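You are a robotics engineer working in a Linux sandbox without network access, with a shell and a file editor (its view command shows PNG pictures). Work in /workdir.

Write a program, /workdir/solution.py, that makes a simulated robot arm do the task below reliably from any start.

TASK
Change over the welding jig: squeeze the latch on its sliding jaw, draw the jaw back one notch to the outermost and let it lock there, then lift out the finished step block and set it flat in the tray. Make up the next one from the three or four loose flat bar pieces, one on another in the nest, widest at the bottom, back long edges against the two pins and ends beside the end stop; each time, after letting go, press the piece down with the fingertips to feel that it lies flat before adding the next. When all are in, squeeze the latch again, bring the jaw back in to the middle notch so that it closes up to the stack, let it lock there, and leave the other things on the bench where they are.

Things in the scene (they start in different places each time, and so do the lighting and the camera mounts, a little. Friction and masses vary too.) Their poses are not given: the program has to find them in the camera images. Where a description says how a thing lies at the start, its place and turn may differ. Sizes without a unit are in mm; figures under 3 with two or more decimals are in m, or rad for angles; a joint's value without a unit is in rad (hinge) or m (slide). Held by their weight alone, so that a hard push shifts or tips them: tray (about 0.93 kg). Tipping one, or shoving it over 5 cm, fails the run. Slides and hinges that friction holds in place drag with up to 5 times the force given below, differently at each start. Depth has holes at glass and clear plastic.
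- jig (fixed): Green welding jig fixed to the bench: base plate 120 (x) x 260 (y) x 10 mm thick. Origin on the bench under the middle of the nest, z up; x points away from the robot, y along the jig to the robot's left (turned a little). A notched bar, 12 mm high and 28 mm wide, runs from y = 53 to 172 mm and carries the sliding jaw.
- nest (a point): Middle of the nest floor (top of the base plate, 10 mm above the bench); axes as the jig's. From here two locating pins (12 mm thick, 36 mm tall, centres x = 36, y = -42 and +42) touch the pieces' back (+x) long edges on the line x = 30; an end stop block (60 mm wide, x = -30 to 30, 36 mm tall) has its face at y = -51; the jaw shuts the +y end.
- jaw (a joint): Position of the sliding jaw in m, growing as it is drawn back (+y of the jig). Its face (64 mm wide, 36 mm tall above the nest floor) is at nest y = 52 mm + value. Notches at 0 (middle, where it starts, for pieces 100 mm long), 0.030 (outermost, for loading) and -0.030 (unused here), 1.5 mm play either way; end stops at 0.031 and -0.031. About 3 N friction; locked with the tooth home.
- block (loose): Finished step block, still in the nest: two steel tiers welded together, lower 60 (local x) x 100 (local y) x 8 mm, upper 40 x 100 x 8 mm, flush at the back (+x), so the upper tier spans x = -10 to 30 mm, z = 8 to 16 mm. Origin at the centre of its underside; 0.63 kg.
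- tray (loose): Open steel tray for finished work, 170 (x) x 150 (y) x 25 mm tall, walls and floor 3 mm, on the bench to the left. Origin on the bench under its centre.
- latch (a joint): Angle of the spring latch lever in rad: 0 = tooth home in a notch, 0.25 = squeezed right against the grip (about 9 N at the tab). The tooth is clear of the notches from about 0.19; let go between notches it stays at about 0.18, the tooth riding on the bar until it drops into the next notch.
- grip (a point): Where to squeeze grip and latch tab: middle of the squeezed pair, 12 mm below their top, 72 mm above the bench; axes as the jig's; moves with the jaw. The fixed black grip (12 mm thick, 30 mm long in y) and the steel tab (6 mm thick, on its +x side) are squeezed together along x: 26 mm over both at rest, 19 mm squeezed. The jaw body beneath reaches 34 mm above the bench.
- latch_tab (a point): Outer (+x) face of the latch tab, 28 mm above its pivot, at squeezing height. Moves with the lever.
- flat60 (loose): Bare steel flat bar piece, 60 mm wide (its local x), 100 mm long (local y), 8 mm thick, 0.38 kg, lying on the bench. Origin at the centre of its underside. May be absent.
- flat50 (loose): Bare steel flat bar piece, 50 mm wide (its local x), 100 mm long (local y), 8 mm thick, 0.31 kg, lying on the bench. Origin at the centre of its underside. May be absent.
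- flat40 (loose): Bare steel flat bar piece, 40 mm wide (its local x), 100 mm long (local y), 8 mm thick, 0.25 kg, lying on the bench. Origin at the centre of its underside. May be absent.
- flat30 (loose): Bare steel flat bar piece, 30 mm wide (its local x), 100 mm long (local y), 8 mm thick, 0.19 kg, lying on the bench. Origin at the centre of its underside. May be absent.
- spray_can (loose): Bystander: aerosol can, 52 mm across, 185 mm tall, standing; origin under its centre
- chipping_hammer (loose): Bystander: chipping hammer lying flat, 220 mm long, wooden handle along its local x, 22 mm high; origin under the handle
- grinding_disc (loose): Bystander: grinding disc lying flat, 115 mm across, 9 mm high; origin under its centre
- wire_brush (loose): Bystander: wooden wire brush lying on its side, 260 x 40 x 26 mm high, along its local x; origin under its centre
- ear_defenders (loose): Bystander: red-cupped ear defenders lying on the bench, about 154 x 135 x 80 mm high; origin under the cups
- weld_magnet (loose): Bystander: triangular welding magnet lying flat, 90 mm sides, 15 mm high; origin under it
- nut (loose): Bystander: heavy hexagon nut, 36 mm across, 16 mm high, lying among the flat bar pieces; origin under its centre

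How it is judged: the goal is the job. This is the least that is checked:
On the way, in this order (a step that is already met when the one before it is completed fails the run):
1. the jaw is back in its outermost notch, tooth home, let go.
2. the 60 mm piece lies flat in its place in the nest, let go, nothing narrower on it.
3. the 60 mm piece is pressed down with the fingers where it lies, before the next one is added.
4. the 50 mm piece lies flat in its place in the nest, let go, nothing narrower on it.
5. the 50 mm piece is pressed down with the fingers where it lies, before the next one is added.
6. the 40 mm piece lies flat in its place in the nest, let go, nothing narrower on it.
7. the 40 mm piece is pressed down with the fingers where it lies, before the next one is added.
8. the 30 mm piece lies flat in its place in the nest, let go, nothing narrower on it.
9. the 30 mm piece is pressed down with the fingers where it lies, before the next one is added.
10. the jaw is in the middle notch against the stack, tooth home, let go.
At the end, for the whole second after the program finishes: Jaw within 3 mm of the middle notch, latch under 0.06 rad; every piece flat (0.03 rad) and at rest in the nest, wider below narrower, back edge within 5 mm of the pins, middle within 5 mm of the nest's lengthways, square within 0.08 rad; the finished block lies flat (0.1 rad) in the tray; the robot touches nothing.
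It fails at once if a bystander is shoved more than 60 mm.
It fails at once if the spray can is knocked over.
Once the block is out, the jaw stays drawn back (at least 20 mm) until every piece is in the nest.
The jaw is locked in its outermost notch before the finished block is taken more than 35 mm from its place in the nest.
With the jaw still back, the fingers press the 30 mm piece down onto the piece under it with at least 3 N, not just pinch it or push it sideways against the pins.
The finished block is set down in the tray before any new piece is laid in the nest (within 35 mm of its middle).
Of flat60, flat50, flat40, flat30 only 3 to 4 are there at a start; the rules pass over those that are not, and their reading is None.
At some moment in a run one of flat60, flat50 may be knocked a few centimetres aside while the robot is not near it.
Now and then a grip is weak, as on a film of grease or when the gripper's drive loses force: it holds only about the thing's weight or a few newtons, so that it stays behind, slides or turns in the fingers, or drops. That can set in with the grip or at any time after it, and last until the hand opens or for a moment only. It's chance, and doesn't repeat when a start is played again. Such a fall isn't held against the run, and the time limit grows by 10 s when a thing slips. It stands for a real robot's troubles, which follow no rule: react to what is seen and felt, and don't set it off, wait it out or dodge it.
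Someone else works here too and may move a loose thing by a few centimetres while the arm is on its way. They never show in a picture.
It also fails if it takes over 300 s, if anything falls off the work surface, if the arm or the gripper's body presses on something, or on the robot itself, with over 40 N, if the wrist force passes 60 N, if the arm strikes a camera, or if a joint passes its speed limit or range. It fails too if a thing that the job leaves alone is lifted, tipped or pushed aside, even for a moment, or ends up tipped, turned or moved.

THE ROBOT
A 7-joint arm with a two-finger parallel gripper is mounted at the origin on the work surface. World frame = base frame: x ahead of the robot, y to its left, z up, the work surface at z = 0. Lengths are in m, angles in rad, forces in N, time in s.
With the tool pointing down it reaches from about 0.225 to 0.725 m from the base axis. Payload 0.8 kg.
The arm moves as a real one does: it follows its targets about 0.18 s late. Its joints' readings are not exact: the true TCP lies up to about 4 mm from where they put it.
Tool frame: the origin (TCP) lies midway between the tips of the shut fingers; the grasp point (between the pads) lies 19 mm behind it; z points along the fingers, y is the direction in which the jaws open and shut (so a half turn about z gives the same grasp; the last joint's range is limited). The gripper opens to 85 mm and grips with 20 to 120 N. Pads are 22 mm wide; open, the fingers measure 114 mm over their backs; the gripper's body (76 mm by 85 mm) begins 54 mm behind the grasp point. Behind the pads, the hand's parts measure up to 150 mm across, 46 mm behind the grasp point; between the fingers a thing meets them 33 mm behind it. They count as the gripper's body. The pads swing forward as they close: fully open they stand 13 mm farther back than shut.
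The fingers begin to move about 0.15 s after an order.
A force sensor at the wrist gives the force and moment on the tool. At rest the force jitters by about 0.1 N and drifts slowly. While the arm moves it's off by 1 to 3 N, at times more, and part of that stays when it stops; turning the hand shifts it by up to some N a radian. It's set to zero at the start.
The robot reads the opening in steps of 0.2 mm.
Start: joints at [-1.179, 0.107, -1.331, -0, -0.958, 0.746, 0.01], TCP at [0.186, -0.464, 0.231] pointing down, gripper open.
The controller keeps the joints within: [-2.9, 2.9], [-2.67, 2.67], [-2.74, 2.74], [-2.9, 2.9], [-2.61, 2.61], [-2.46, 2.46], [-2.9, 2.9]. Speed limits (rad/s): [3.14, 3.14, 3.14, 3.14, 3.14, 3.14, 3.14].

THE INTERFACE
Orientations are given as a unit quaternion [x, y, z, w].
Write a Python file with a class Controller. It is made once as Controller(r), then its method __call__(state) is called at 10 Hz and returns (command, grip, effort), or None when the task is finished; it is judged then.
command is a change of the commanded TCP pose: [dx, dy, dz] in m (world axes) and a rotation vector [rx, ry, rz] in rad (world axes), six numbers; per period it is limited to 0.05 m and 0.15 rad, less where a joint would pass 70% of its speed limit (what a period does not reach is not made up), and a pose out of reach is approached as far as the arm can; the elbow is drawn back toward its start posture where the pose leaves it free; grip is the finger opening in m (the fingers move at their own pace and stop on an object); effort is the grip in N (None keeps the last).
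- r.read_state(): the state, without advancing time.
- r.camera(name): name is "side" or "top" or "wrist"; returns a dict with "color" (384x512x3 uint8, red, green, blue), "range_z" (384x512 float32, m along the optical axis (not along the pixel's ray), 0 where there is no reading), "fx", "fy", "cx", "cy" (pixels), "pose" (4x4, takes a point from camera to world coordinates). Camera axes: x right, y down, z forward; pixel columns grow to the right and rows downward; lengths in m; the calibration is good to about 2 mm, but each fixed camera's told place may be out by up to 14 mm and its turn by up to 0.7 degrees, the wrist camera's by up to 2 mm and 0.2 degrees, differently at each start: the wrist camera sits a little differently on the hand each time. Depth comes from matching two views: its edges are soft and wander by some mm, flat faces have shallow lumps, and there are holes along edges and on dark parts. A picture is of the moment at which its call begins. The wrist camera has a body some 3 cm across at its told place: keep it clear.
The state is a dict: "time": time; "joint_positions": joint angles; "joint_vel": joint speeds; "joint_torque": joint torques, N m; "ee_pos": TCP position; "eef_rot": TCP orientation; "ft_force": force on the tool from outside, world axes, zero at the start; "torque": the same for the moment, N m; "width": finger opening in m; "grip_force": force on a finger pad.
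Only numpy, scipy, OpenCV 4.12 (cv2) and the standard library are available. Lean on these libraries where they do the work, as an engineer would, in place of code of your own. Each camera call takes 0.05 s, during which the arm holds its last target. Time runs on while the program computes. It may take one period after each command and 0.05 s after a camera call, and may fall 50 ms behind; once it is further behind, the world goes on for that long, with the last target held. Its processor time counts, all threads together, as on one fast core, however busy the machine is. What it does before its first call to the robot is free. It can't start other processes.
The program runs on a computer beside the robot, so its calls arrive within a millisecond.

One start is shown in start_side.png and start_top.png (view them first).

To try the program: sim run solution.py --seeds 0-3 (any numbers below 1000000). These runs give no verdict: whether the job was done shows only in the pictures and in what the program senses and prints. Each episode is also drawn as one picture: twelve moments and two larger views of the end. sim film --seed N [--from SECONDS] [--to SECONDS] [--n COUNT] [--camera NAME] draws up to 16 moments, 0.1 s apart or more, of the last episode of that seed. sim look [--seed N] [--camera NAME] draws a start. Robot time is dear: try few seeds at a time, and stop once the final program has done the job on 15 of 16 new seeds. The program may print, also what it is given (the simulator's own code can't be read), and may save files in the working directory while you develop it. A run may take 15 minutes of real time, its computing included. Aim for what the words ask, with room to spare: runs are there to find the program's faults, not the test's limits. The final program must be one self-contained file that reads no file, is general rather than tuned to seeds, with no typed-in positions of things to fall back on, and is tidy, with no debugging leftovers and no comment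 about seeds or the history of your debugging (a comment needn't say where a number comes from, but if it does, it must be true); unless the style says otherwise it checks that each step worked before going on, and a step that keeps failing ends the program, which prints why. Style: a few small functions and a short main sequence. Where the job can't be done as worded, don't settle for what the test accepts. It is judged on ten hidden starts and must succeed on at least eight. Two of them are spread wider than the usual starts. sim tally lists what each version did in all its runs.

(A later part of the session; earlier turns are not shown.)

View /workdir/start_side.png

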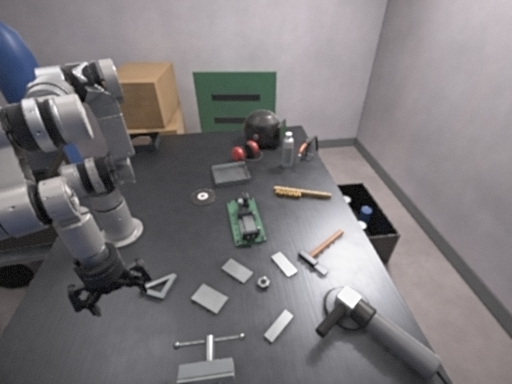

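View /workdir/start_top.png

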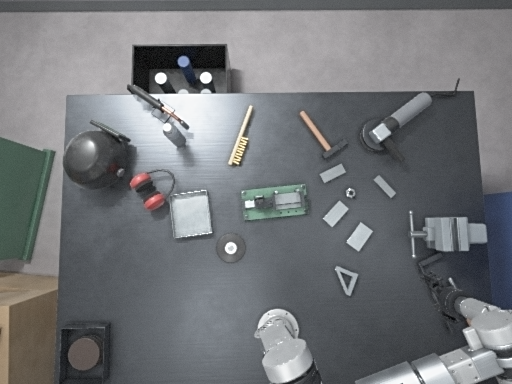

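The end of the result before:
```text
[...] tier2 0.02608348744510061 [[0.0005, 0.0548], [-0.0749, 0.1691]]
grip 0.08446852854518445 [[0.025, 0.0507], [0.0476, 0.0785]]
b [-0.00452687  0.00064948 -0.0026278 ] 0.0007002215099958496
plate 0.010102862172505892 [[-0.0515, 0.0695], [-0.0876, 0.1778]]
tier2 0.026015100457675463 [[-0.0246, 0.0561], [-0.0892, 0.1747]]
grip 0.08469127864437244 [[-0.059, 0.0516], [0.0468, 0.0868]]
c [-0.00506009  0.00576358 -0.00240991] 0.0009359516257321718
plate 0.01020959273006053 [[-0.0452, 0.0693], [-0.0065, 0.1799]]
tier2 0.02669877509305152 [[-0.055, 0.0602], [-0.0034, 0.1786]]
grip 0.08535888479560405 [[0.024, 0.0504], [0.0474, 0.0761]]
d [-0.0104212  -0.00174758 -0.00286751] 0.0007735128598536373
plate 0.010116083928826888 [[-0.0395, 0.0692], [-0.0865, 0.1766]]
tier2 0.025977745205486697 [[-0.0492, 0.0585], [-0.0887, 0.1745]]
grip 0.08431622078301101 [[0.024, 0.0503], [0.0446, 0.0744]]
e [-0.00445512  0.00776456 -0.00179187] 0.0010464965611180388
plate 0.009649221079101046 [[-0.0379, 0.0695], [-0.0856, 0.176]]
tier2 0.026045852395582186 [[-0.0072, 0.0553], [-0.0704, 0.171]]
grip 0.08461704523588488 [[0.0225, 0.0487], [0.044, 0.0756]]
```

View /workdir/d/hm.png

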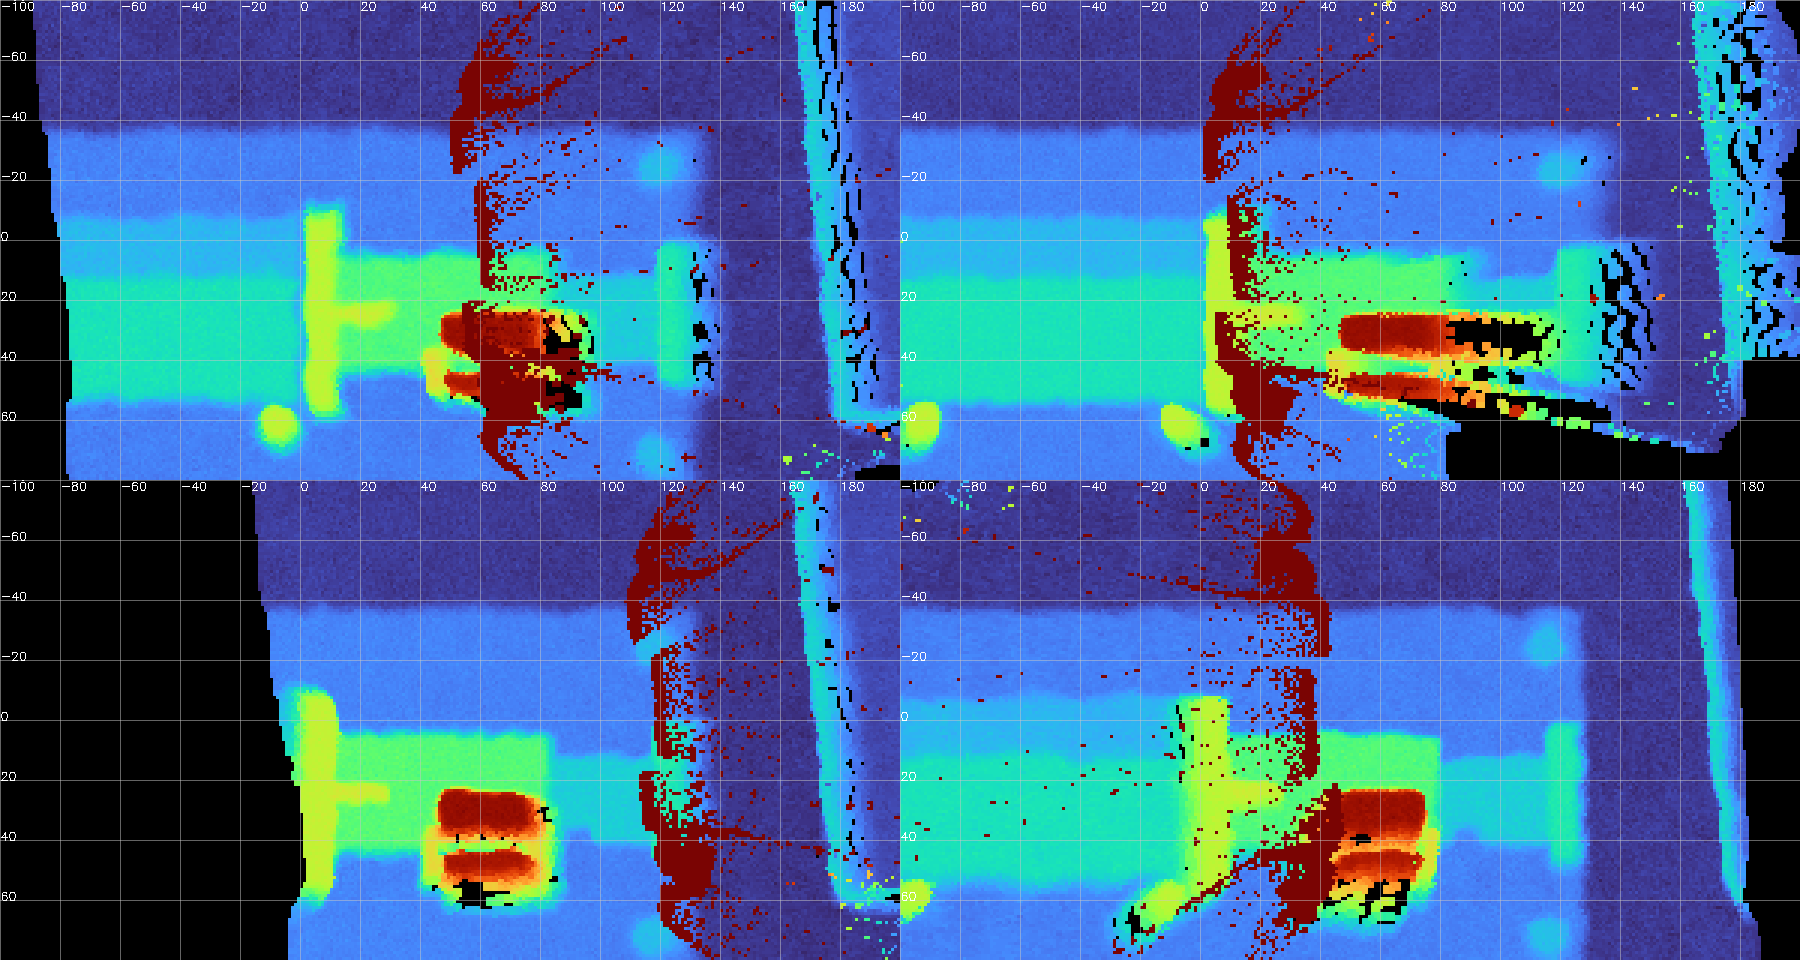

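```bash
cd /workdir; cat > solution.py <<'E'
"""Change over the welding jig: open the jaw, take the block to the tray, stack the flats, shut the jaw.

Things are found in the wrist camera's depth pictures; the last millimetres are done by feel.
Every action is a generator that yields one robot command per period. Units are m, rad and N.
"""
from collections import namedtuple

import cv2
import numpy as np
from scipy import ndimage, optimize
from scipy.spatial.transform import Rotation

MM = 1e-3
UP = np.array([0.0, 0.0, 1.0])
TRIES = 6

# Shapes are lists of boxes (x0, x1, y0, y1, z0, z1) in the thing's own frame.
JIG = MM * np.array([(-60, 60, -82, 178, 0, 10), (-14, 14, 53, 172, 0, 22), (-24, 24, 168, 178, 0, 28),
                     (-30, 30, -63, -51, 0, 46), (30.7, 41.3, -47.3, -36.7, 0, 46), (30.7, 41.3, 36.7, 47.3, 0, 46)])
JAW = MM * np.array([(-32, 32, 52, 62, 10, 46), (-19, 19, 62, 131, 10, 34), (-3, 3, 62, 78, 34, 44),
                     (0, 12, 97, 127, 34, 84), (20, 26, 97, 127, 34, 83)])
BLOCK = MM * np.array([(-30, 30, -50, 50, 0, 8), (-10, 30, -50, 50, 8, 16)])
WIDTHS = (60, 50, 40, 30)
LENGTH, THICK = 100 * MM, 8 * MM
NEST_Z, PINS_X, STOP_Y = 10 * MM, 30 * MM, -51 * MM
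GRIP = MM * np.array([9.5, 112, 72])
OUTER_NOTCH, MIDDLE_NOTCH = 30 * MM, 0.0

OPEN = 85 * MM
EFFORT = 80
TIP_GAP = 1.3 * MM      # the fingertips stay this far above a held piece's underside
CELL, MAP_CORNER, MAP_SHAPE = 2 * MM, np.array([0.0, -0.8]), (450, 800)

Part = namedtuple("Part", "pose boxes")
Face = namedtuple("Face", "pose width height")


class Setback(Exception):
    """One try at a step did not work."""


class GiveUp(Exception):
    """The job cannot be finished."""


# ---------------------------------------------------------------- geometry

def frame(position, yaw=0.0):
    pose = np.eye(4)
    pose[:3, :3] = Rotation.from_euler("z", yaw).as_matrix()
    pose[:3, 3] = position
    return pose


def at(pose, x=0.0, y=0.0, z=0.0):
    return pose[:3, :3] @ (x, y, z) + pose[:3, 3]


def local(pose, points):
    return (points - pose[:3, 3]) @ pose[:3, :3]


def yaw_of(pose):
    return np.arctan2(pose[1, 0], pose[0, 0])


def tilt_of(pose):
    return np.arccos(min(pose[2, 2], 1.0))


def wrap(angle, period=np.pi):
    return (angle + period / 2) % period - period / 2


def lean(normal):
    """Rotation vector that turns the vertical onto the normal."""
    return Rotation.align_vectors([normal], [UP])[0].as_rotvec()


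def flat_shape(width):
    return MM * np.array([(-width / 2, width / 2, -50, 50, 0, 8)])


def tip_setback(opening):
    """How far the fingertips stand behind the TCP at this opening."""
    return MM * np.interp(opening / MM, (0, 30, 45, 60, 72, 85), (0, 0.45, 2.15, 5.0, 8.25, 12.85))


def cells(points):
    """Index of the bench map's cells under the points."""
    index = np.clip((points[..., :2] - MAP_CORNER) / CELL, 0, np.array(MAP_SHAPE) - 1).astype(int)
    return index[..., 0], index[..., 1]


# ---------------------------------------------------------------- seeing

class View:
    """A wrist picture as points in the arm's frame, levelled on the bench, with the hand masked out."""

    def __init__(self, picture, tcp, z_bias):
        depth, camera = picture["range_z"], picture["pose"]
        holes = depth <= 0
        nearest = ndimage.distance_transform_edt(holes, return_distances=False, return_indices=True)
        depth = depth[tuple(nearest)]
        v, u = np.indices(depth.shape)
        rays = np.dstack([(u - picture["cx"]) / picture["fx"], (v - picture["cy"]) / picture["fy"],
                          np.ones(depth.shape)]) @ camera[:3, :3].T
        points = camera[:3, 3] + rays * depth[..., None]
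        self.hand = points[..., 2] > tcp[2] - 20 * MM
        self.clear = ~ndimage.maximum_filter(self.hand, 13)
        self.valid = self.clear & ~holes

        normal, on_bench = bench_plane(points[self.valid][::7])
        level = Rotation.from_rotvec(-lean(normal)).as_matrix()
        self.eye = tcp + level @ (camera[:3, 3] - tcp) + z_bias * UP
        self.floor = (tcp + level @ (on_bench - tcp))[2] + z_bias
        self.rays = (rays @ level.T).astype(np.float32)
        self.points = self.eye + self.rays * depth[..., None]
        self.height = (self.points[..., 2] - self.floor).astype(np.float32)
        self.pixel_size = depth / picture["fx"]
        self.color = picture["color"]

    def render(self, parts, window=np.s_[:, :]):
        """Height above the bench that each pixel would show if only the parts stood on it."""
        rays = self.rays[window]
        depth = np.float32(self.floor - self.eye[2]) / rays[..., 2]
        for pose, boxes in parts:
            inverse = 1 / (np.tensordot(pose[:3, :3].T.astype(np.float32), rays, (1, 2)) + np.float32(1e-12))
            for box in boxes:
                sides = (box.reshape(3, 2) - local(pose, self.eye)[:, None]).astype(np.float32)
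                a, b = (sides[:, k, None, None] * inverse for k in (0, 1))
                enter, leave = np.minimum(a, b).max(0), np.maximum(a, b).min(0)
                depth = np.where(enter < leave, np.minimum(depth, enter), depth)
        return np.float32(self.eye[2] - self.floor) + depth * rays[..., 2]

    def misfit_function(self, expected, others, margin):
        """A function giving the mean height error of parts laid in the picture near the expected ones."""
        window = ndimage.find_objects(ndimage.maximum_filter(self.render(expected) > MM, 2 * margin).astype(int))[0]
        behind, seen, valid = self.render(others, window), self.height[window], self.valid[window]

        def misfit(parts):
            model = cv2.GaussianBlur(np.maximum(behind, self.render(parts, window)), None, 1.5)
            return np.minimum(abs(model - seen), 12 * MM)[valid].mean()
        return misfit

    def fit(self, part, others=()):
        """Slide and turn the part in its own plane until it matches the picture."""
        misfit = self.misfit_function([part], others, 12)

        def moved(p):
            return Part(part.pose @ frame((p[0] * MM, p[1] * MM, 0), p[2] / 100), part.boxes)
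        best = optimize.minimize(lambda p: misfit([moved(p)]), np.zeros(3), method="Nelder-Mead",
                                 options=dict(initial_simplex=np.vstack([np.zeros(3), 3 * np.eye(3)]), xatol=0.15))
        return moved(best.x)

    def faces(self, known=()):
        """Plane rectangles of a flat's size that are not part of the known things."""
        smooth = cv2.GaussianBlur(self.height, None, 1.2)
        slope = np.hypot(*np.gradient(smooth)) / self.pixel_size
        new = self.clear & (smooth > ndimage.maximum_filter(self.render(known), 3) + 4 * MM)
        labels, _ = ndimage.label(ndimage.minimum_filter(new & (slope < 0.8), 3))
        found = (self.face(labels == k, new) for k in np.flatnonzero(np.bincount(labels.ravel()) > 400)[1:])
        return [face for face in found if face]

    def face(self, core, allowed):
        centre, normal = plane_through(self.points[core])
        rim = cv2.dilate(core.astype(np.uint8), np.ones((11, 11), np.uint8)).astype(bool) & allowed
        rays = self.rays[rim][abs((self.points[rim] - centre) @ normal) < THICK / 2]
        if len(rays) < core.sum() or normal[2] < 0.6:
            return None
        pose = frame(centre)
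        pose[:3, :3] = Rotation.from_rotvec(lean(normal)).as_matrix()
        outline = local(pose, self.eye + rays * ((centre - self.eye) @ normal / (rays @ normal))[:, None])[:, :2]
        spread, axes = np.linalg.eigh(np.cov(outline.T))
        width, length = np.sqrt(12 * spread)
        if abs(length - LENGTH) > 12 * MM or not 25 * MM < width < 65 * MM:
            return None
        pose = pose @ frame((*outline.mean(0), 0), wrap(np.arctan2(axes[1, 0], axes[0, 0])))
        return Face(pose, min(WIDTHS, key=lambda w: abs(w * MM - width)), pose[2, 3] - self.floor)

    def green_points(self):
        hue, saturation, _ = cv2.split(cv2.cvtColor(cv2.blur(self.color, (3, 3)), cv2.COLOR_RGB2HSV))
        green = (hue > 45) & (hue < 90) & (saturation > 45)
        return self.points[green & self.valid & (abs(self.height - NEST_Z) < 4 * MM)]


def plane_through(points):
    centre = points.mean(0)
    normal = np.linalg.eigh(np.cov(points.T))[1][:, 0]
    return centre, normal * np.sign(normal[2])


def bench_plane(points):
    points = points[abs(points[:, 2]) < 0.03]
    centre, normal = np.percentile(points[:, 2], 30) * UP, UP
    for band in MM * np.array([5, 4, 3, 2.5, 2]):
        centre, normal = plane_through(points[abs((points - centre) @ normal) < band])
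    return normal, centre


def locate_jig(green):
    """Rough pose of the jig from the outline of its green plate."""
    mask = np.zeros(MAP_SHAPE, bool)
    mask[cells(green)] = True
    labels, count = ndimage.label(ndimage.binary_opening(ndimage.binary_closing(mask), iterations=2), np.ones((3, 3)))
    sizes = np.bincount(labels.ravel())
    sizes[0] = 0
    if not count:
        raise GiveUp("the jig is not in sight")
    plate = np.isin(labels, np.flatnonzero(sizes > 0.2 * sizes.max()))
    centre, size, angle = cv2.minAreaRect(np.argwhere(plate).astype(np.float32))
    yaw = wrap(np.radians(angle + (90 if size[0] > size[1] else 0)))
    return frame((*(MAP_CORNER + (np.array(centre) + 0.5) * CELL), 0), yaw) @ frame((0, -JIG[0, 2:4].mean(), 0))


def locate_tray(heights, near=None):
    """Pose of the tray: the place in a height map where its four walls stand around a low floor."""
    raised = np.nan_to_num(np.clip(heights / (12 * MM), 0, 1) - 0.3).astype(np.float32)
    raised[np.nan_to_num(heights) > 35 * MM] = 0
    offsets = np.dstack([*(np.mgrid[-62:63, -62:63] * CELL), np.zeros((125, 125))])
    allowed = True
    if near is not None:
        allowed = np.hypot(*(np.indices(MAP_SHAPE) - np.reshape(cells(near[:3, 3]), (2, 1, 1)))) < 0.08 / CELL
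    best = (0, None)
    for yaw in np.arange(-1.57, 1.57, 0.06):
        x, y, _ = np.moveaxis(abs(local(frame(0, yaw), offsets)), 2, 0)
        outside = np.maximum(x - 83.5 * MM, y - 73.5 * MM)
        wall, beside = abs(outside) < 3 * MM, (outside > -20 * MM) & (outside < -9 * MM)
        score = cv2.filter2D(raised, -1, (wall / wall.sum() - beside / beside.sum()).astype(np.float32)) * allowed
        if score.max() > best[0]:
            cell = np.array(np.unravel_index(score.argmax(), MAP_SHAPE))
            best = (score.max(), frame((*(MAP_CORNER + (cell + 0.5) * CELL), 0), yaw))
    return best


def finger_room(view, part, shift, gap):
    """Free space around the fingers when they stand a gap off the part's sides, shifted along it."""
    half = part.boxes[0, 1]
    x, y, z = local(part.pose, view.points[view.valid][::3]).T
    high = (z > 4.5 * MM) & (abs(x) > half + 4 * MM) & (abs(x) < 0.09) & (abs(y) < 0.09)
    across = abs(x[high]) - half - gap - np.clip(z[high] / 2, 8 * MM, 15 * MM)
    along = abs(y[high] - shift[:, None]) - 11 * MM
    return np.maximum(across, along).min(axis=1, initial=8 * MM)


# ---------------------------------------------------------------- moving

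def hand_rotation(goal):
    return Rotation.from_rotvec([*goal[3:5], 0]) * Rotation.from_euler("z", goal[5]) * Rotation.from_quat([1, 0, 0, 0])


def hand_goal(position, yaw, normal=UP):
    """A goal is position, lean and yaw. The yaw is kept to what the last joint can reach."""
    bearing = np.arctan2(position[1], position[0])
    return np.array([*position, *lean(normal)[:2], np.clip(yaw, bearing - 2.75, bearing + 2.75)])


def yaw_across(pose):
    """The hand's yaw for gripping across the pose's x axis, with the camera on the robot's right."""
    usual = np.arctan2(pose[1, 3], pose[0, 3]) - 1.15
    upright = Rotation.from_rotvec(-lean(pose[:3, 2])).as_matrix() @ pose[:3, :3]
    return usual + wrap(yaw_of(upright) - np.pi / 2 - usual)


class Arm:
    """Moves, guarded moves and looks; keeps a height map of the bench up to date."""

    def __init__(self, robot):
        self.robot = robot
        self.state = robot.read_state()
        self.opening, self.held = OPEN, None
        self.z_bias = 0.0
        self.map = np.full(MAP_SHAPE, np.nan)
        self.goal = self.measured()

    position = property(lambda self: np.array(self.state["ee_pos"]))
    force = property(lambda self: np.array(self.state["ft_force"]))
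    width = property(lambda self: self.state["width"])

    def measured(self):
        rotation = Rotation.from_quat(self.state["eef_rot"]) * Rotation.from_quat([1, 0, 0, 0])
        tilt = lean(rotation.apply(UP))
        yaw = yaw_of((Rotation.from_rotvec(-tilt) * rotation).as_matrix())
        bearing = np.arctan2(self.position[1], self.position[0])
        return np.array([*self.position, *tilt[:2], bearing + wrap(yaw - bearing, 2 * np.pi)])

    def step(self, goal):
        turn = (hand_rotation(goal) * hand_rotation(self.goal).inv()).as_rotvec()
        command, self.goal = np.r_[goal[:3] - self.goal[:3], turn], goal
        yield command, self.opening, EFFORT
        if self.held and self.width < self.held - 5 * MM:
            raise Setback("it slipped out of the fingers")

    def shift(self, offset):
        yield from self.step(self.goal + np.r_[offset, 0, 0, 0])

    def wait(self, periods):
        for _ in range(periods):
            yield from self.step(self.goal)

    def settle(self):
        for _ in range(12):
            yield from self.wait(1)
            if np.abs(self.state["joint_vel"]).max() < 0.012:
                return

    def glide(self, goal, speed=0.3):
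        """Straight move with a soft start and stop; halts if the hand runs into something."""
        start, before = self.goal, self.force
        goal = np.r_[goal, start[len(goal):]]
        distance, turn = np.linalg.norm((goal - start)[:3]), np.linalg.norm((goal - start)[3:])
        seconds = max(1.57 * distance / speed, 1.57 * turn / 1.3, np.sqrt(4 * distance))
        for phase in np.linspace(0, np.pi, int(seconds * 10) + 2)[1:]:
            yield from self.step(start + (goal - start) * (1 - np.cos(phase)) / 2)
            if np.linalg.norm(self.force - before) > 22:
                yield from self.shift(self.position - self.goal[:3])
                raise Setback("the hand ran into something")

    def feel(self, direction, reach, pace=1.0 * MM, threshold=3.0):
        """Creep along the direction until something resists, and rest on it. Returns whether it did."""
        yield from self.settle()
        rest, sag = self.force, self.position - self.goal[:3]
        for _ in range(int(reach / pace) + 2):
            yield from self.shift(direction * pace)
            if (rest - self.force) @ direction > threshold:
                yield from self.shift(direction * ((self.position - sag - self.goal[:3]) @ direction))
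                yield from self.wait(1)
                return True
        return False

    def fingers(self, opening):
        self.opening = opening
        yield from self.wait(2)
        for _ in range(15):
            before = self.width
            yield from self.wait(1)
            if abs(self.width - before) < 0.3 * MM:
                return

    def let_go(self):
        self.held = None
        yield from self.fingers(min(self.width + 9 * MM, OPEN))

    def safe_height(self, start, end):
        """Lowest TCP height at which fingers, load, hand and camera clear the mapped things on the way."""
        x, y = np.mgrid[-60:112:4, -84:85:4].reshape(2, -1) * MM
        low = (abs(x) < 58 * MM) & (abs(y) < (self.held or OPEN) / 2 + 15 * MM)
        rise = np.where(low, 0, np.where(x < 45 * MM, 55 * MM, 115 * MM))
        outline, heights = np.c_[x, y, 0 * x], np.nan_to_num(self.map)
        return 14 * MM + max((heights[cells(hand_rotation(g).apply(outline) + g[:3])] - rise).max()
                             for g in np.linspace(start, end, 25))

    def travel(self, goal, speed=0.3):
        """Go to the goal, rising first if anything stands in the way."""
        height = self.safe_height(self.goal, goal)
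        if self.goal[2] < height:
            yield from self.glide([*self.goal[:2], height])
        yield from self.glide([*goal[:2], max(goal[2], height), *goal[3:]], speed)

    def look(self):
        yield from self.settle()
        if not self.held:
            self.goal = self.measured()
        view = View(self.robot.camera("wrist"), self.position, self.z_bias)
        view.map = np.full(MAP_SHAPE, np.nan)
        np.fmax.at(view.map, cells(view.points[view.valid]), view.height[view.valid])
        self.map = np.where(np.isnan(view.map), self.map, view.map)
        return view

    def look_at(self, pose, height=0.125):
        """Look down on the pose with the hand turned as for gripping there."""
        yaw = yaw_across(pose)
        yield from self.travel(hand_goal(at(frame((*pose[:2, 3], height), yaw), x=-0.04), yaw))
        return (yield from self.look())

    def pick(self, view, part):
        """Grip the part across its width. Returns how far its middle lies from the TCP along the tool's x."""
        width, normal, yaw = 2 * part.boxes[0, 1], part.pose[:3, 2], yaw_across(part.pose)
        shifts = MM * np.arange(-39, 40, 3)
        options = [(min(room, 5 * MM) + gap / 3 - abs(shift) / 8, shift, gap, room) for gap in (8 * MM, 6 * MM, 4 * MM)
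                   for shift, room in zip(shifts, finger_room(view, part, shifts, gap))]
        _, shift, gap, room = max(options)
        if room < 0:
            raise Setback("there is no room for the fingers")
        self.opening = width + 2 * gap
        grasp = hand_goal(at(part.pose, y=shift, z=TIP_GAP - tip_setback(width)), yaw, normal)
        lift = np.r_[normal, 0, 0, 0]
        yield from self.glide(grasp + 0.045 * lift)
        yield from self.glide(grasp + (part.boxes[-1, 5] + 2 * MM) * lift, 0.1)
        if (yield from self.feel(-normal, part.boxes[-1, 5] - 4 * MM, 2 * MM)):
            raise Setback("a finger came down on something")
        yield from self.glide(grasp)
        yield from self.settle()
        yield from self.fingers(0.0)
        if abs(self.width - width) > 4 * MM:
            raise Setback("the fingers did not close on it")
        self.held = width
        return (at(part.pose) - grasp[:3]) @ hand_rotation(grasp).apply([1, 0, 0])

    def holds_level(self):
        """Whether the camera sees the held piece's near end where a square grip puts it."""
        picture = self.robot.camera("wrist")
        depth = picture["range_z"]
        v, u = np.nonzero(depth > 0)
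        rays = np.c_[(u - picture["cx"]) / picture["fx"], (v - picture["cy"]) / picture["fy"], np.ones(len(u))]
        points = (rays * depth[v, u, None]) @ picture["pose"][:3, :3].T + picture["pose"][:3, 3]
        x, y, z = Rotation.from_quat(self.state["eef_rot"]).inv().apply(points - self.position).T
        top = (x > -0.01) & (x < 0.03) & (abs(y) < 8 * MM) & (abs(z) < 0.03)
        return top.sum() > 200 and abs(np.polyfit(x[top], z[top], 1)[0]) < 0.08

    def set_down(self, spot, yaw):
        """Lower the held thing onto the level surface at the spot and let go."""
        goal = hand_goal(spot + (TIP_GAP - tip_setback(self.held)) * UP, yaw)
        yield from self.travel(goal + np.r_[0.04 * UP, 0, 0, 0], 0.2)
        if self.holds_level():
            yield from self.glide([*goal[:2], goal[2] + 7 * MM], 0.1)
        yield from self.feel(-UP, self.goal[2] - goal[2] + 5 * MM, 1.5 * MM)
        yield from self.let_go()
        yield from self.rise()

    def rise(self):
        yield from self.glide([*self.goal[:2], max(self.goal[2], 0.1)])

    def free_spot(self):
        """The nearest place within easy reach where the bench is seen to be empty."""
        known = ndimage.maximum_filter(~np.isnan(self.map), 5)
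        room = ndimage.distance_transform_edt(known & ~ndimage.minimum_filter(np.nan_to_num(self.map) > 5 * MM, 2))
        spots = MAP_CORNER + np.argwhere(room * CELL > 0.085) * CELL
        spots = spots[abs(np.hypot(*spots.T) - 0.47) < 0.17]
        if not len(spots):
            raise GiveUp("there is no free place on the bench")
        return np.r_[spots[np.hypot(*(spots - self.position[:2]).T).argmin()], 0]


# ---------------------------------------------------------------- the job

class Controller:
    def __init__(self, robot):
        self.arm = Arm(robot)
        self.jig = self.tray = self.block = None
        self.jaw = MIDDLE_NOTCH
        self.loose, self.stack = {}, {}
        self.commands = self.main()

    def __call__(self, state):
        self.arm.state = state
        try:
            return next(self.commands, None)
        except (GiveUp, Setback) as reason:
            print("Stopped:", reason)
            return None

    def main(self):
        yield from self.survey()
        yield from self.measure_jig()
        yield from self.insist("draw the jaw back", self.move_jaw, OUTER_NOTCH)
        yield from self.insist("take the block to the tray", self.unload_block)
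        for width in sorted(self.loose, reverse=True):
            yield from self.insist(f"lay in the {width} mm piece", self.add_piece, width)
        yield from self.insist("bring the jaw in", self.move_jaw, MIDDLE_NOTCH)
        yield from self.check_stack()
        print("Done: stacked", *self.stack)

    def insist(self, name, attempt, *arguments):
        """Repeat a step until it has checked its own result."""
        for _ in range(TRIES):
            try:
                return (yield from attempt(*arguments))
            except Setback as reason:
                print(f"{self.arm.state['time']:.1f} s, {name}: {reason}")
                yield from self.arm.let_go()
                yield from self.arm.rise()
        raise GiveUp(f"could not {name} in {TRIES} tries")

    # -------- finding things

    def jig_parts(self, jaw=None):
        return [Part(self.jig, JIG), Part(self.jig @ frame((0, self.jaw if jaw is None else jaw, 0)), JAW)]

    def jig_goal(self, x, y, z):
        return hand_goal(at(self.jig, x, y, z), yaw_of(self.jig) - np.pi / 2)

    def seat(self, width):
        """Where the piece belongs, in the jig's frame."""
        return np.array([PINS_X - width * MM / 2, STOP_Y + LENGTH / 2, NEST_Z + THICK * sum(w > width for w in self.stack)])

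    def survey(self):
        """Sweep the camera over the reachable bench; find the flats, the jig and the tray."""
        green, sightings = [], []
        for bearing in np.arange(-1.05, 0.95, 0.28):
            yield from self.arm.glide(hand_goal(at(frame(0.26 * UP, bearing), x=0.48), bearing - np.pi / 2))
            view = yield from self.arm.look()
            green.append(view.green_points())
            sightings += [(np.linalg.norm(at(face.pose) - view.eye), face) for face in view.faces()
                          if abs(face.height - THICK) < 3 * MM and tilt_of(face.pose) < 0.1]
        for _, face in sorted(sightings, key=lambda sighting: -sighting[0]):
            self.loose[face.width] = Part(face.pose @ frame(-THICK * UP), flat_shape(face.width))
        if len(self.loose) < 3:
            raise GiveUp(f"only {len(self.loose)} flat pieces are in sight")
        self.jig = locate_jig(np.vstack(green))
        score, self.tray = locate_tray(self.arm.map)
        if score < 0.4:
            raise GiveUp("the tray is not in sight")

    def look_at_nest(self):
        yield from self.arm.travel(self.jig_goal(8 * MM, 30 * MM, 0.13))
        return (yield from self.arm.look())

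    def measure_jig(self):
        """Fit the jig from close by, then touch its plate to correct the camera's heights."""
        arm = self.arm
        view = yield from self.look_at_nest()
        self.jig[2, 3] = view.floor
        whole = np.vstack([JIG, JAW, BLOCK + NEST_Z * np.array([0, 0, 0, 0, 1, 1])])
        self.jig = view.fit(Part(self.jig, whole)).pose
        arm.opening = 0.0
        top = NEST_Z + BLOCK[-1, 5]
        yield from arm.glide(self.jig_goal(10 * MM, 0, top + 8 * MM), 0.15)
        if not (yield from arm.feel(-UP, 16 * MM)):
            raise GiveUp("the block is not where it was seen")
        arm.z_bias = local(self.jig, arm.position)[2] - top
        self.jig[2, 3] += arm.z_bias
        self.block = Part(self.jig @ frame(NEST_Z * UP), BLOCK)
        yield from arm.rise()

    def search(self, last_seen, recognise):
        """Look where a thing was last known, then all around there. Returns the view and the thing."""
        self.arm.opening = OPEN
        if np.hypot(*local(self.jig, at(last_seen))[:2]) < 0.04:
            view = yield from self.look_at_nest()
        else:
            view = yield from self.arm.look_at(last_seen)
        part = recognise(view, last_seen)
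        for offset in ((0, 0), (0, -0.09), (0, 0.09), (-0.09, 0), (0.06, 0)):
            if part:
                break
            view = yield from self.arm.look_at(frame(at(last_seen) + (*offset, 0)), 0.21)
            part = recognise(view, last_seen)
        if not part:
            raise Setback("it is not in sight")
        if np.linalg.norm(at(part.pose) - view.eye) > 0.29:
            view = yield from self.arm.look_at(part.pose)
            part = recognise(view, part.pose) or part
        return view, part

    def nearest_face(self, view, width, near, known, wanted):
        faces = [face for face in view.faces(known) if face.width == width and wanted(face)]
        return min(faces, key=lambda face: np.linalg.norm(at(face.pose) - at(near)), default=None)

    def in_tray(self, pose):
        return np.all(abs(local(self.tray, at(pose))[:2]) < (0.06, 0.05))

    def recognise_flat(self, view, near, width):
        others = [part for w, part in {**self.loose, **self.stack}.items() if w != width]
        known = self.jig_parts() + others
        face = self.nearest_face(view, width, near, known, lambda f: f.height < 0.06 and not self.in_tray(f.pose))
        return face and view.fit(Part(face.pose @ frame(-THICK * UP), flat_shape(width)), known)

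    def recognise_block(self, view, near):
        known = self.jig_parts()
        face = self.nearest_face(view, 40, near, known, lambda f: f.height > 12 * MM)
        if not face:
            return None
        turns = [Part(face.pose @ frame(0, turn) @ frame(MM * np.array([-10, 0, -16])), BLOCK) for turn in (0, np.pi)]
        misfit = view.misfit_function(turns, known, 4)
        return view.fit(min(turns, key=lambda part: misfit([part])), known)

    def read_jaw(self):
        self.arm.opening = OPEN
        view = yield from self.look_at_nest()
        ends = [self.jig_parts(jaw)[1] for jaw in (-5 * MM, 32 * MM)]
        misfit = view.misfit_function(ends, [Part(self.jig, JIG), self.block, *self.stack.values()], 4)
        self.jaw = min(MM * np.arange(-5, 33, 0.5), key=lambda jaw: misfit(self.jig_parts(jaw)[1:]))

    # -------- the jaw

    def move_jaw(self, notch):
        arm, across, along = self.arm, self.jig[:3, 0], self.jig[:3, 1]
        yield from self.read_jaw()
        arm.opening = 46 * MM
        x, y, z = GRIP + (3 * MM, self.jaw, -10 * MM)
        yield from arm.glide(self.jig_goal(x, y, z + 45 * MM))
        yield from arm.glide(self.jig_goal(x, y, z), 0.1)
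        yield from arm.settle()
        rest = arm.force
        arm.opening = 0.0
        for _ in range(12):
            yield from arm.shift(across * np.clip((arm.force - rest) @ across * 0.06, -1, 1) * MM)
        if arm.width > 22 * MM:
            raise Setback("the latch did not squeeze")
        yield from self.slide_jaw(arm.position + along * (notch - self.jaw), rest)
        home = yield from self.release_latch()
        yield from arm.glide([*arm.goal[:2], 0.11])
        yield from self.read_jaw()
        if not home or abs(self.jaw - notch) > 2.5 * MM:
            raise Setback(f"the jaw is at {self.jaw / MM:.1f} mm, tooth {'home' if home else 'not home'}")

    def slide_jaw(self, target, rest):
        """Draw the squeezed grip along the bar until it is at the target or is stopped."""
        arm, across, along = self.arm, self.jig[:3, 0], self.jig[:3, 1]
        for _ in range(60):
            force, left = arm.force - rest, (target - arm.position) @ along
            if abs(left) < 0.3 * MM or abs(force @ along) > 30:
                break
            pace = np.sign(left) * np.clip(abs(left) / 4, 0.3 * MM, 2 * MM)
            yield from arm.shift(along * pace + across * np.clip(force @ across * 0.03, -0.5, 0.5) * MM)
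        yield from arm.shift(along * ((arm.position - arm.goal[:3]) @ along))
        yield from arm.wait(2)

    def release_latch(self):
        """Let the lever spring out, and feel whether it came all the way: then the tooth is home."""
        arm = self.arm
        yield from arm.fingers(34 * MM)
        yield from arm.fingers(23.5 * MM)
        home = arm.state["grip_force"] > 1.0
        yield from arm.fingers(44 * MM)
        return home

    # -------- carrying

    def carry(self, goals):
        for goal in goals:
            yield from self.arm.travel(goal, 0.25)

    def hand_pose(self):
        return frame(self.arm.position, self.arm.goal[5] + np.pi / 2)

    def unload_block(self):
        arm = self.arm
        for _ in range(3):
            view, self.block = yield from self.search(self.block.pose, self.recognise_block)
            self.tray = self.find_tray(view) if self.in_tray(self.block.pose) else self.tray
            if self.in_tray(self.block.pose) and tilt_of(self.block.pose) < 0.05:
                return
            offset = yield from arm.pick(view, self.block)
            try:
                yield from self.carry_block(offset)
            finally:
                self.block = Part(self.hand_pose(), BLOCK)
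        raise Setback("it does not lie flat in the tray")

    def find_tray(self, view):
        score, pose = locate_tray(view.map, self.tray)
        return pose if score > 0.25 else self.tray

    def carry_block(self, offset):
        """Draw the block out at the nest's open front and take it round the jaw, low over the bench."""
        arm = self.arm
        x, y, z = local(self.jig, arm.position)
        if np.hypot(x, y) < 0.04:
            yield from arm.glide(self.jig_goal(x - 3 * MM, y + 5 * MM, z + 12 * MM), 0.05)
            yield from arm.glide(self.jig_goal(-0.095, y + 5 * MM, z + 22 * MM), 0.2)
            yield from self.carry([self.jig_goal(-0.095, min(local(self.jig, at(self.tray))[1], 0.24), 0.04)])
        yaw = yaw_of(self.jig) - np.pi / 2
        yaw += wrap(yaw_of(self.tray) - yaw, np.pi / 2)
        yield from arm.travel(hand_goal(at(self.tray, z=0.06), yaw), 0.25)
        view = yield from arm.look()
        self.tray = self.find_tray(view)
        yield from arm.set_down(at(frame(at(self.tray, z=view.floor + 3 * MM), yaw), x=-offset), yaw)

    # -------- the stack

    def seated(self, part, width):
        x, y, z = local(self.jig, at(part.pose)) - self.seat(width)
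        turn = wrap(yaw_of(part.pose) - yaw_of(self.jig))
        return abs(x) < 2.5 * MM and abs(y) < 3 * MM and abs(z) < 2.5 * MM and abs(turn) < 0.035 and tilt_of(part.pose) < 0.04

    def add_piece(self, width):
        arm = self.arm

        def recognise(view, near):
            return self.recognise_flat(view, near, width)
        for _ in range(4):
            view, part = yield from self.search(self.loose[width].pose, recognise)
            self.loose[width] = part
            if self.seated(part, width):
                yield from self.press(width)
                self.stack[width] = self.loose.pop(width)
                return
            offset = yield from arm.pick(view, part)
            try:
                yield from self.carry_piece(width, offset)
            finally:
                self.loose[width] = Part(self.hand_pose(), part.boxes)
        raise Setback("it does not lie in its place")

    def carry_piece(self, width, offset):
        """Bring the piece in through the nest's open front; set it aside if it is not held well enough for that."""
        arm = self.arm
        x, y, z = local(self.jig, arm.position)
        seat = self.seat(width) + (0, offset, TIP_GAP - tip_setback(width * MM))
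        front, entry = -0.06 - width * MM / 2, seat + MM * np.array([-5, 7, 7])
        if abs(x - seat[0]) < 0.03 and abs(y - seat[1]) < 0.03:
            yield from arm.glide(self.jig_goal(min(x, entry[0]), entry[1], max(z, entry[2])), 0.05)
        else:
            yield from arm.glide(arm.goal[:3] + 15 * MM * UP, 0.1)
            corner = [self.jig_goal(front, -0.13, 0.03)] if x > front and y < -0.1 else []
            yield from self.carry(corner + [self.jig_goal(front, entry[1], max(entry[2], 0.03))])
        if abs(offset) > 16 * MM or not arm.holds_level():
            spot = arm.free_spot()
            yield from arm.set_down(spot + self.jig[2, 3] * UP, arm.goal[5])
            return
        yield from arm.glide(self.jig_goal(entry[0], entry[1], max(entry[2], 0.025)), 0.15)
        yield from arm.glide(self.jig_goal(*entry[:2], seat[2] + 3.5 * MM), 0.1)
        yield from self.locate_by_feel()

    def locate_by_feel(self):
        """Just clear of the stack, slide the held piece to the end stop and the pins, then lay it down."""
        arm, across, along = self.arm, self.jig[:3, 0], self.jig[:3, 1]
        yield from arm.feel(-UP, 7 * MM)
        yield from arm.shift(1.2 * MM * UP)
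        yield from arm.feel(-along, 11 * MM)
        yield from arm.shift(1.0 * MM * along)
        yield from arm.feel(across, 9 * MM)
        yield from arm.shift(-0.3 * MM * across - 1.0 * MM * UP)
        yield from arm.wait(2)
        yield from arm.let_go()
        yield from arm.rise()

    def press(self, width):
        """Press on the piece's middle with the shut fingertips; it lies flat if its top is at the right height."""
        arm = self.arm
        x, y, z = self.seat(width) + THICK * UP
        arm.opening = 0.0
        yield from arm.glide(self.jig_goal(x, y, z + 0.04))
        yield from arm.glide(self.jig_goal(x, y, z + 4 * MM), 0.1)
        yield from arm.settle()
        rest = arm.force[2]
        touched = yield from arm.feel(-UP, 8 * MM)
        for _ in range(9):
            yield from arm.shift(-UP * np.clip((10 - arm.force[2] + rest) * 0.05, -0.5, 0.5) * MM)
        pressed, proud = arm.force[2] - rest, local(self.jig, arm.position)[2] - z
        yield from arm.rise()
        if not touched or pressed < 6 or abs(proud) > 1.5 * MM:
            raise Setback(f"pressed with {pressed:.1f} N, its top is {proud / MM:.1f} mm off")

    def check_stack(self):
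        view = yield from self.look_at_nest()
        for width, part in self.stack.items():
            others = self.jig_parts() + [other for w, other in self.stack.items() if w != width]
            if not self.seated(view.fit(part, others), width):
                raise GiveUp(f"the {width} mm piece has left its place")
E
cat > hooks.py <<'E'

# ---- dev hooks
import pickle, time, os
np.set_printoptions(precision=4,suppress=True,linewidth=200)
_C=Controller; _S={}
def log(*a): print('%6.1f'%_S['arm'].state['time'],*a)
def wrapgen(cls,name,post):
    f=getattr(cls,name)
    def g(self,*a,**k):
        r=yield from f(self,*a,**k); post(self,a,r); return r
    setattr(cls,name,g)
def wrapf(cls,name,post):
    f=getattr(cls,name)
    def g(self,*a,**k):
        t=time.process_time(); r=f(self,*a,**k); post(self,a,r,time.process_time()-t); return r
    setattr(cls,name,g)
def J(p): 
    c=_S['c']; return (local(c.jig,p)*1e3).round(1) if c.jig is not None else p
class Cam:
    def __init__(s,r): s.r=r; s.n=0
    def read_state(s): return s.r.read_state()
    def camera(s,n):
        p=s.r.camera(n)
        if 'id' not in _S:
            _S['id']='%08x'%(int(p['color'].astype(int).sum())); os.makedirs('d/'+_S['id'],exist_ok=True); print('ID',_S['id'])
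        st=_S['arm'].state
        pickle.dump((p,st,_S['arm'].z_bias),open('d/%s/%05.1f.pkl'%(_S['id'],st['time']),'wb')); return p
class Controller(_C):
    def __init__(s,r):
        _C.__init__(s,Cam(r)); _S['arm']=s.arm; _S['c']=s; s.tr=[]
    def __call__(s,st):
        s.tr.append([st['time'],*st['ee_pos'],*s.arm.goal[:3],*st['ft_force'],st['width'],st['grip_force'],st['joint_positions'][6]])
        r=None
        try: r=_C.__call__(s,st)
        finally:
            if r is None: pickle.dump((np.array(s.tr),s.jig,s.tray),open('d/%s/trace.pk'%_S['id'],'wb'))
        return r
wrapgen(_C,'survey',lambda s,a,r:log('survey',{w:at(p.pose)[:2] for w,p in s.loose.items()},'jig',at(s.jig),round(yaw_of(s.jig),3),'tray',at(s.tray),round(yaw_of(s.tray),2)))
wrapgen(_C,'measure_jig',lambda s,a,r:log('jig',at(s.jig),round(yaw_of(s.jig),3),'bias',round(s.arm.z_bias*1e3,2)))
wrapgen(_C,'read_jaw',lambda s,a,r:log('jaw',round(s.jaw*1e3,1)))
wrapgen(_C,'slide_jaw',lambda s,a,r:log('slid',J(s.arm.position),s.arm.width,s.arm.force-a[1]))
wrapgen(_C,'search',lambda s,a,r:log('found',round(r[1].boxes[0,1]*2e3),J(at(r[1].pose)),'yaw %.3f tilt %.3f'%(wrap(yaw_of(r[1].pose)-yaw_of(s.jig)),tilt_of(r[1].pose))))
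wrapgen(Arm,'feel',lambda s,a,r:log('  feel',a[0].round(),r,J(s.position)) if r or len(a)<3 else 0)
wrapgen(Arm,'pick',lambda s,a,r:log('picked off %.1f w %.1f gf %.0f'%(r*1e3,s.width*1e3,s.state['grip_force']),s.force.round(1)))
wrapgen(_C,'press',lambda s,a,r:log('pressed',a))
wrapf(Arm,'holds_level',lambda s,a,r,t:0 if r else log('  level',r))
_lt=locate_tray
def locate_tray(*a):
    t=time.process_time(); r=_lt(*a); log('tray score %.2f'%r[0],at(r[1]),round(yaw_of(r[1]),2),'cpu %.2f'%(time.process_time()-t)); return r
E
cat > go.sh <<'E'
cat solution.py hooks.py $2 > dev.py; sim run dev.py --seeds $1
E
cat > t.py <<'E'
from solution import *
import pickle,time
np.set_printoptions(precision=4,suppress=True)
o=pickle.load(open('d/probe.pkl','rb'));o.update(pickle.load(open('d/probe2.pkl','rb')))
G=[];M=np.full(MAP_SHAPE,np.nan)
V={}
for k in ['w0','w1','w2','w3',*'abcde']:
    t=time.time();v=V[k]=View(o[k],o[k]['st']['ee_pos'],0);t1=time.time();f=v.faces();print(k,t1-t,time.time()-t1,v.floor,[(x.width,at(x.pose),round(yaw_of(x.pose),3),round(x.height,4)) for x in f]);G.append(v.green_points())
    m=np.full(MAP_SHAPE,np.nan);np.fmax.at(m,cells(v.points[v.valid]),v.height[v.valid]);M=np.where(np.isnan(m),M,m)
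j=locate_jig(np.vstack(G));print(at(j),yaw_of(j))
t=time.time();s,p=locate_tray(M);print(s,at(p),yaw_of(p),time.time()-t)
whole = np.vstack([JIG, JAW, BLOCK + NEST_Z * np.array([0, 0, 0, 0, 1, 1])]);I=[]
for k in 'abde':
    v=V[k];j[2,3]=v.floor;t=time.time();p=v.fit(Part(j,whole));print(k,at(p.pose),yaw_of(p.pose),time.time()-t)
    r=(v.height-cv2.GaussianBlur(v.render([p]),None,1.5))*v.valid;I.append(np.clip(128+r*12000,0,255).astype('u1'))
cv2.imwrite('d/r.png',cv2.resize(np.vstack([np.hstack(I[:2]),np.hstack(I[2:])]),None,fx=1.5,fy=1.5))
E
OMP_NUM_THREADS=1 python3 t.py
```

View /workdir/d/r.png

```text
w0 0.05953049659729004 0.025993824005126953 -0.0034149577377027285 [(50, array([ 0.4703, -0.3464,  0.0046]), np.float64(-1.403), np.float64(0.008)), (30, array([ 0.3836, -0.2206,  0.0045]), np.float64(-0.077), np.float64(0.0079)), (60, array([ 0.4895, -0.1637,  0.0047]), np.float64(1.563), np.float64(0.0081))]
w1 0.04334235191345215 0.019417762756347656 -0.00296371077774904 [(60, array([ 0.4893, -0.1641,  0.0051]), np.float64(-1.541), np.float64(0.0081)), (50, array([ 0.4708, -0.3473,  0.0051]), np.float64(-1.398), np.float64(0.008)), (60, array([0.3903, 0.0278, 0.0043]), np.float64(1.384), np.float64(0.0073)), (30, array([ 0.3827, -0.2202,  0.0049]), np.float64(-0.071), np.float64(0.0079))]
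w2 0.037282466888427734 0.015590190887451172 -0.002943730249576837 [(60, array([ 0.487 , -0.1659,  0.0051]), np.float64(-1.518), np.float64(0.0081)), (30, array([ 0.381 , -0.2194,  0.005 ]), np.float64(-0.087), np.float64(0.0079))]
w3 0.03984880447387695 0.013970613479614258 -0.0031476678114438217 []
a 0.03758955001831055 0.021074295043945312 -0.0029754845609356317 []
b 0.035369157791137695 0.024213075637817383 -0.002555231076601966 [(40, array([0.6028, 0.0528, 0.0235]), np.float64(-0.057), np.float64(0.0261))]
c 0.03730630874633789 0.020206212997436523 -0.002323119043237981 []
d 0.04361748695373535 0.023144245147705078 -0.003054334800041164 [(40, array([0.6033, 0.0496, 0.023 ]), np.float64(-0.062), np.float64(0.0261))]
e 0.03821992874145508 0.02352166175842285 -0.002069537551306705 []
[0.5943 0.0572 0.    ] -0.07047137034318673
0.69156355 [0.555 0.353 0.   ] 0.05000000000000138 0.7363767623901367
a [ 0.5942  0.0567 -0.003 ] -0.06848433890762845 0.10395407676696777
b [ 0.5943  0.057  -0.0026] -0.06956798841872347 0.14732909202575684
d [ 0.595   0.0543 -0.0031] -0.06650209770698597 0.12195634841918945
e [ 0.5928  0.0542 -0.0021] -0.0668086527265503 0.20277953147888184
```

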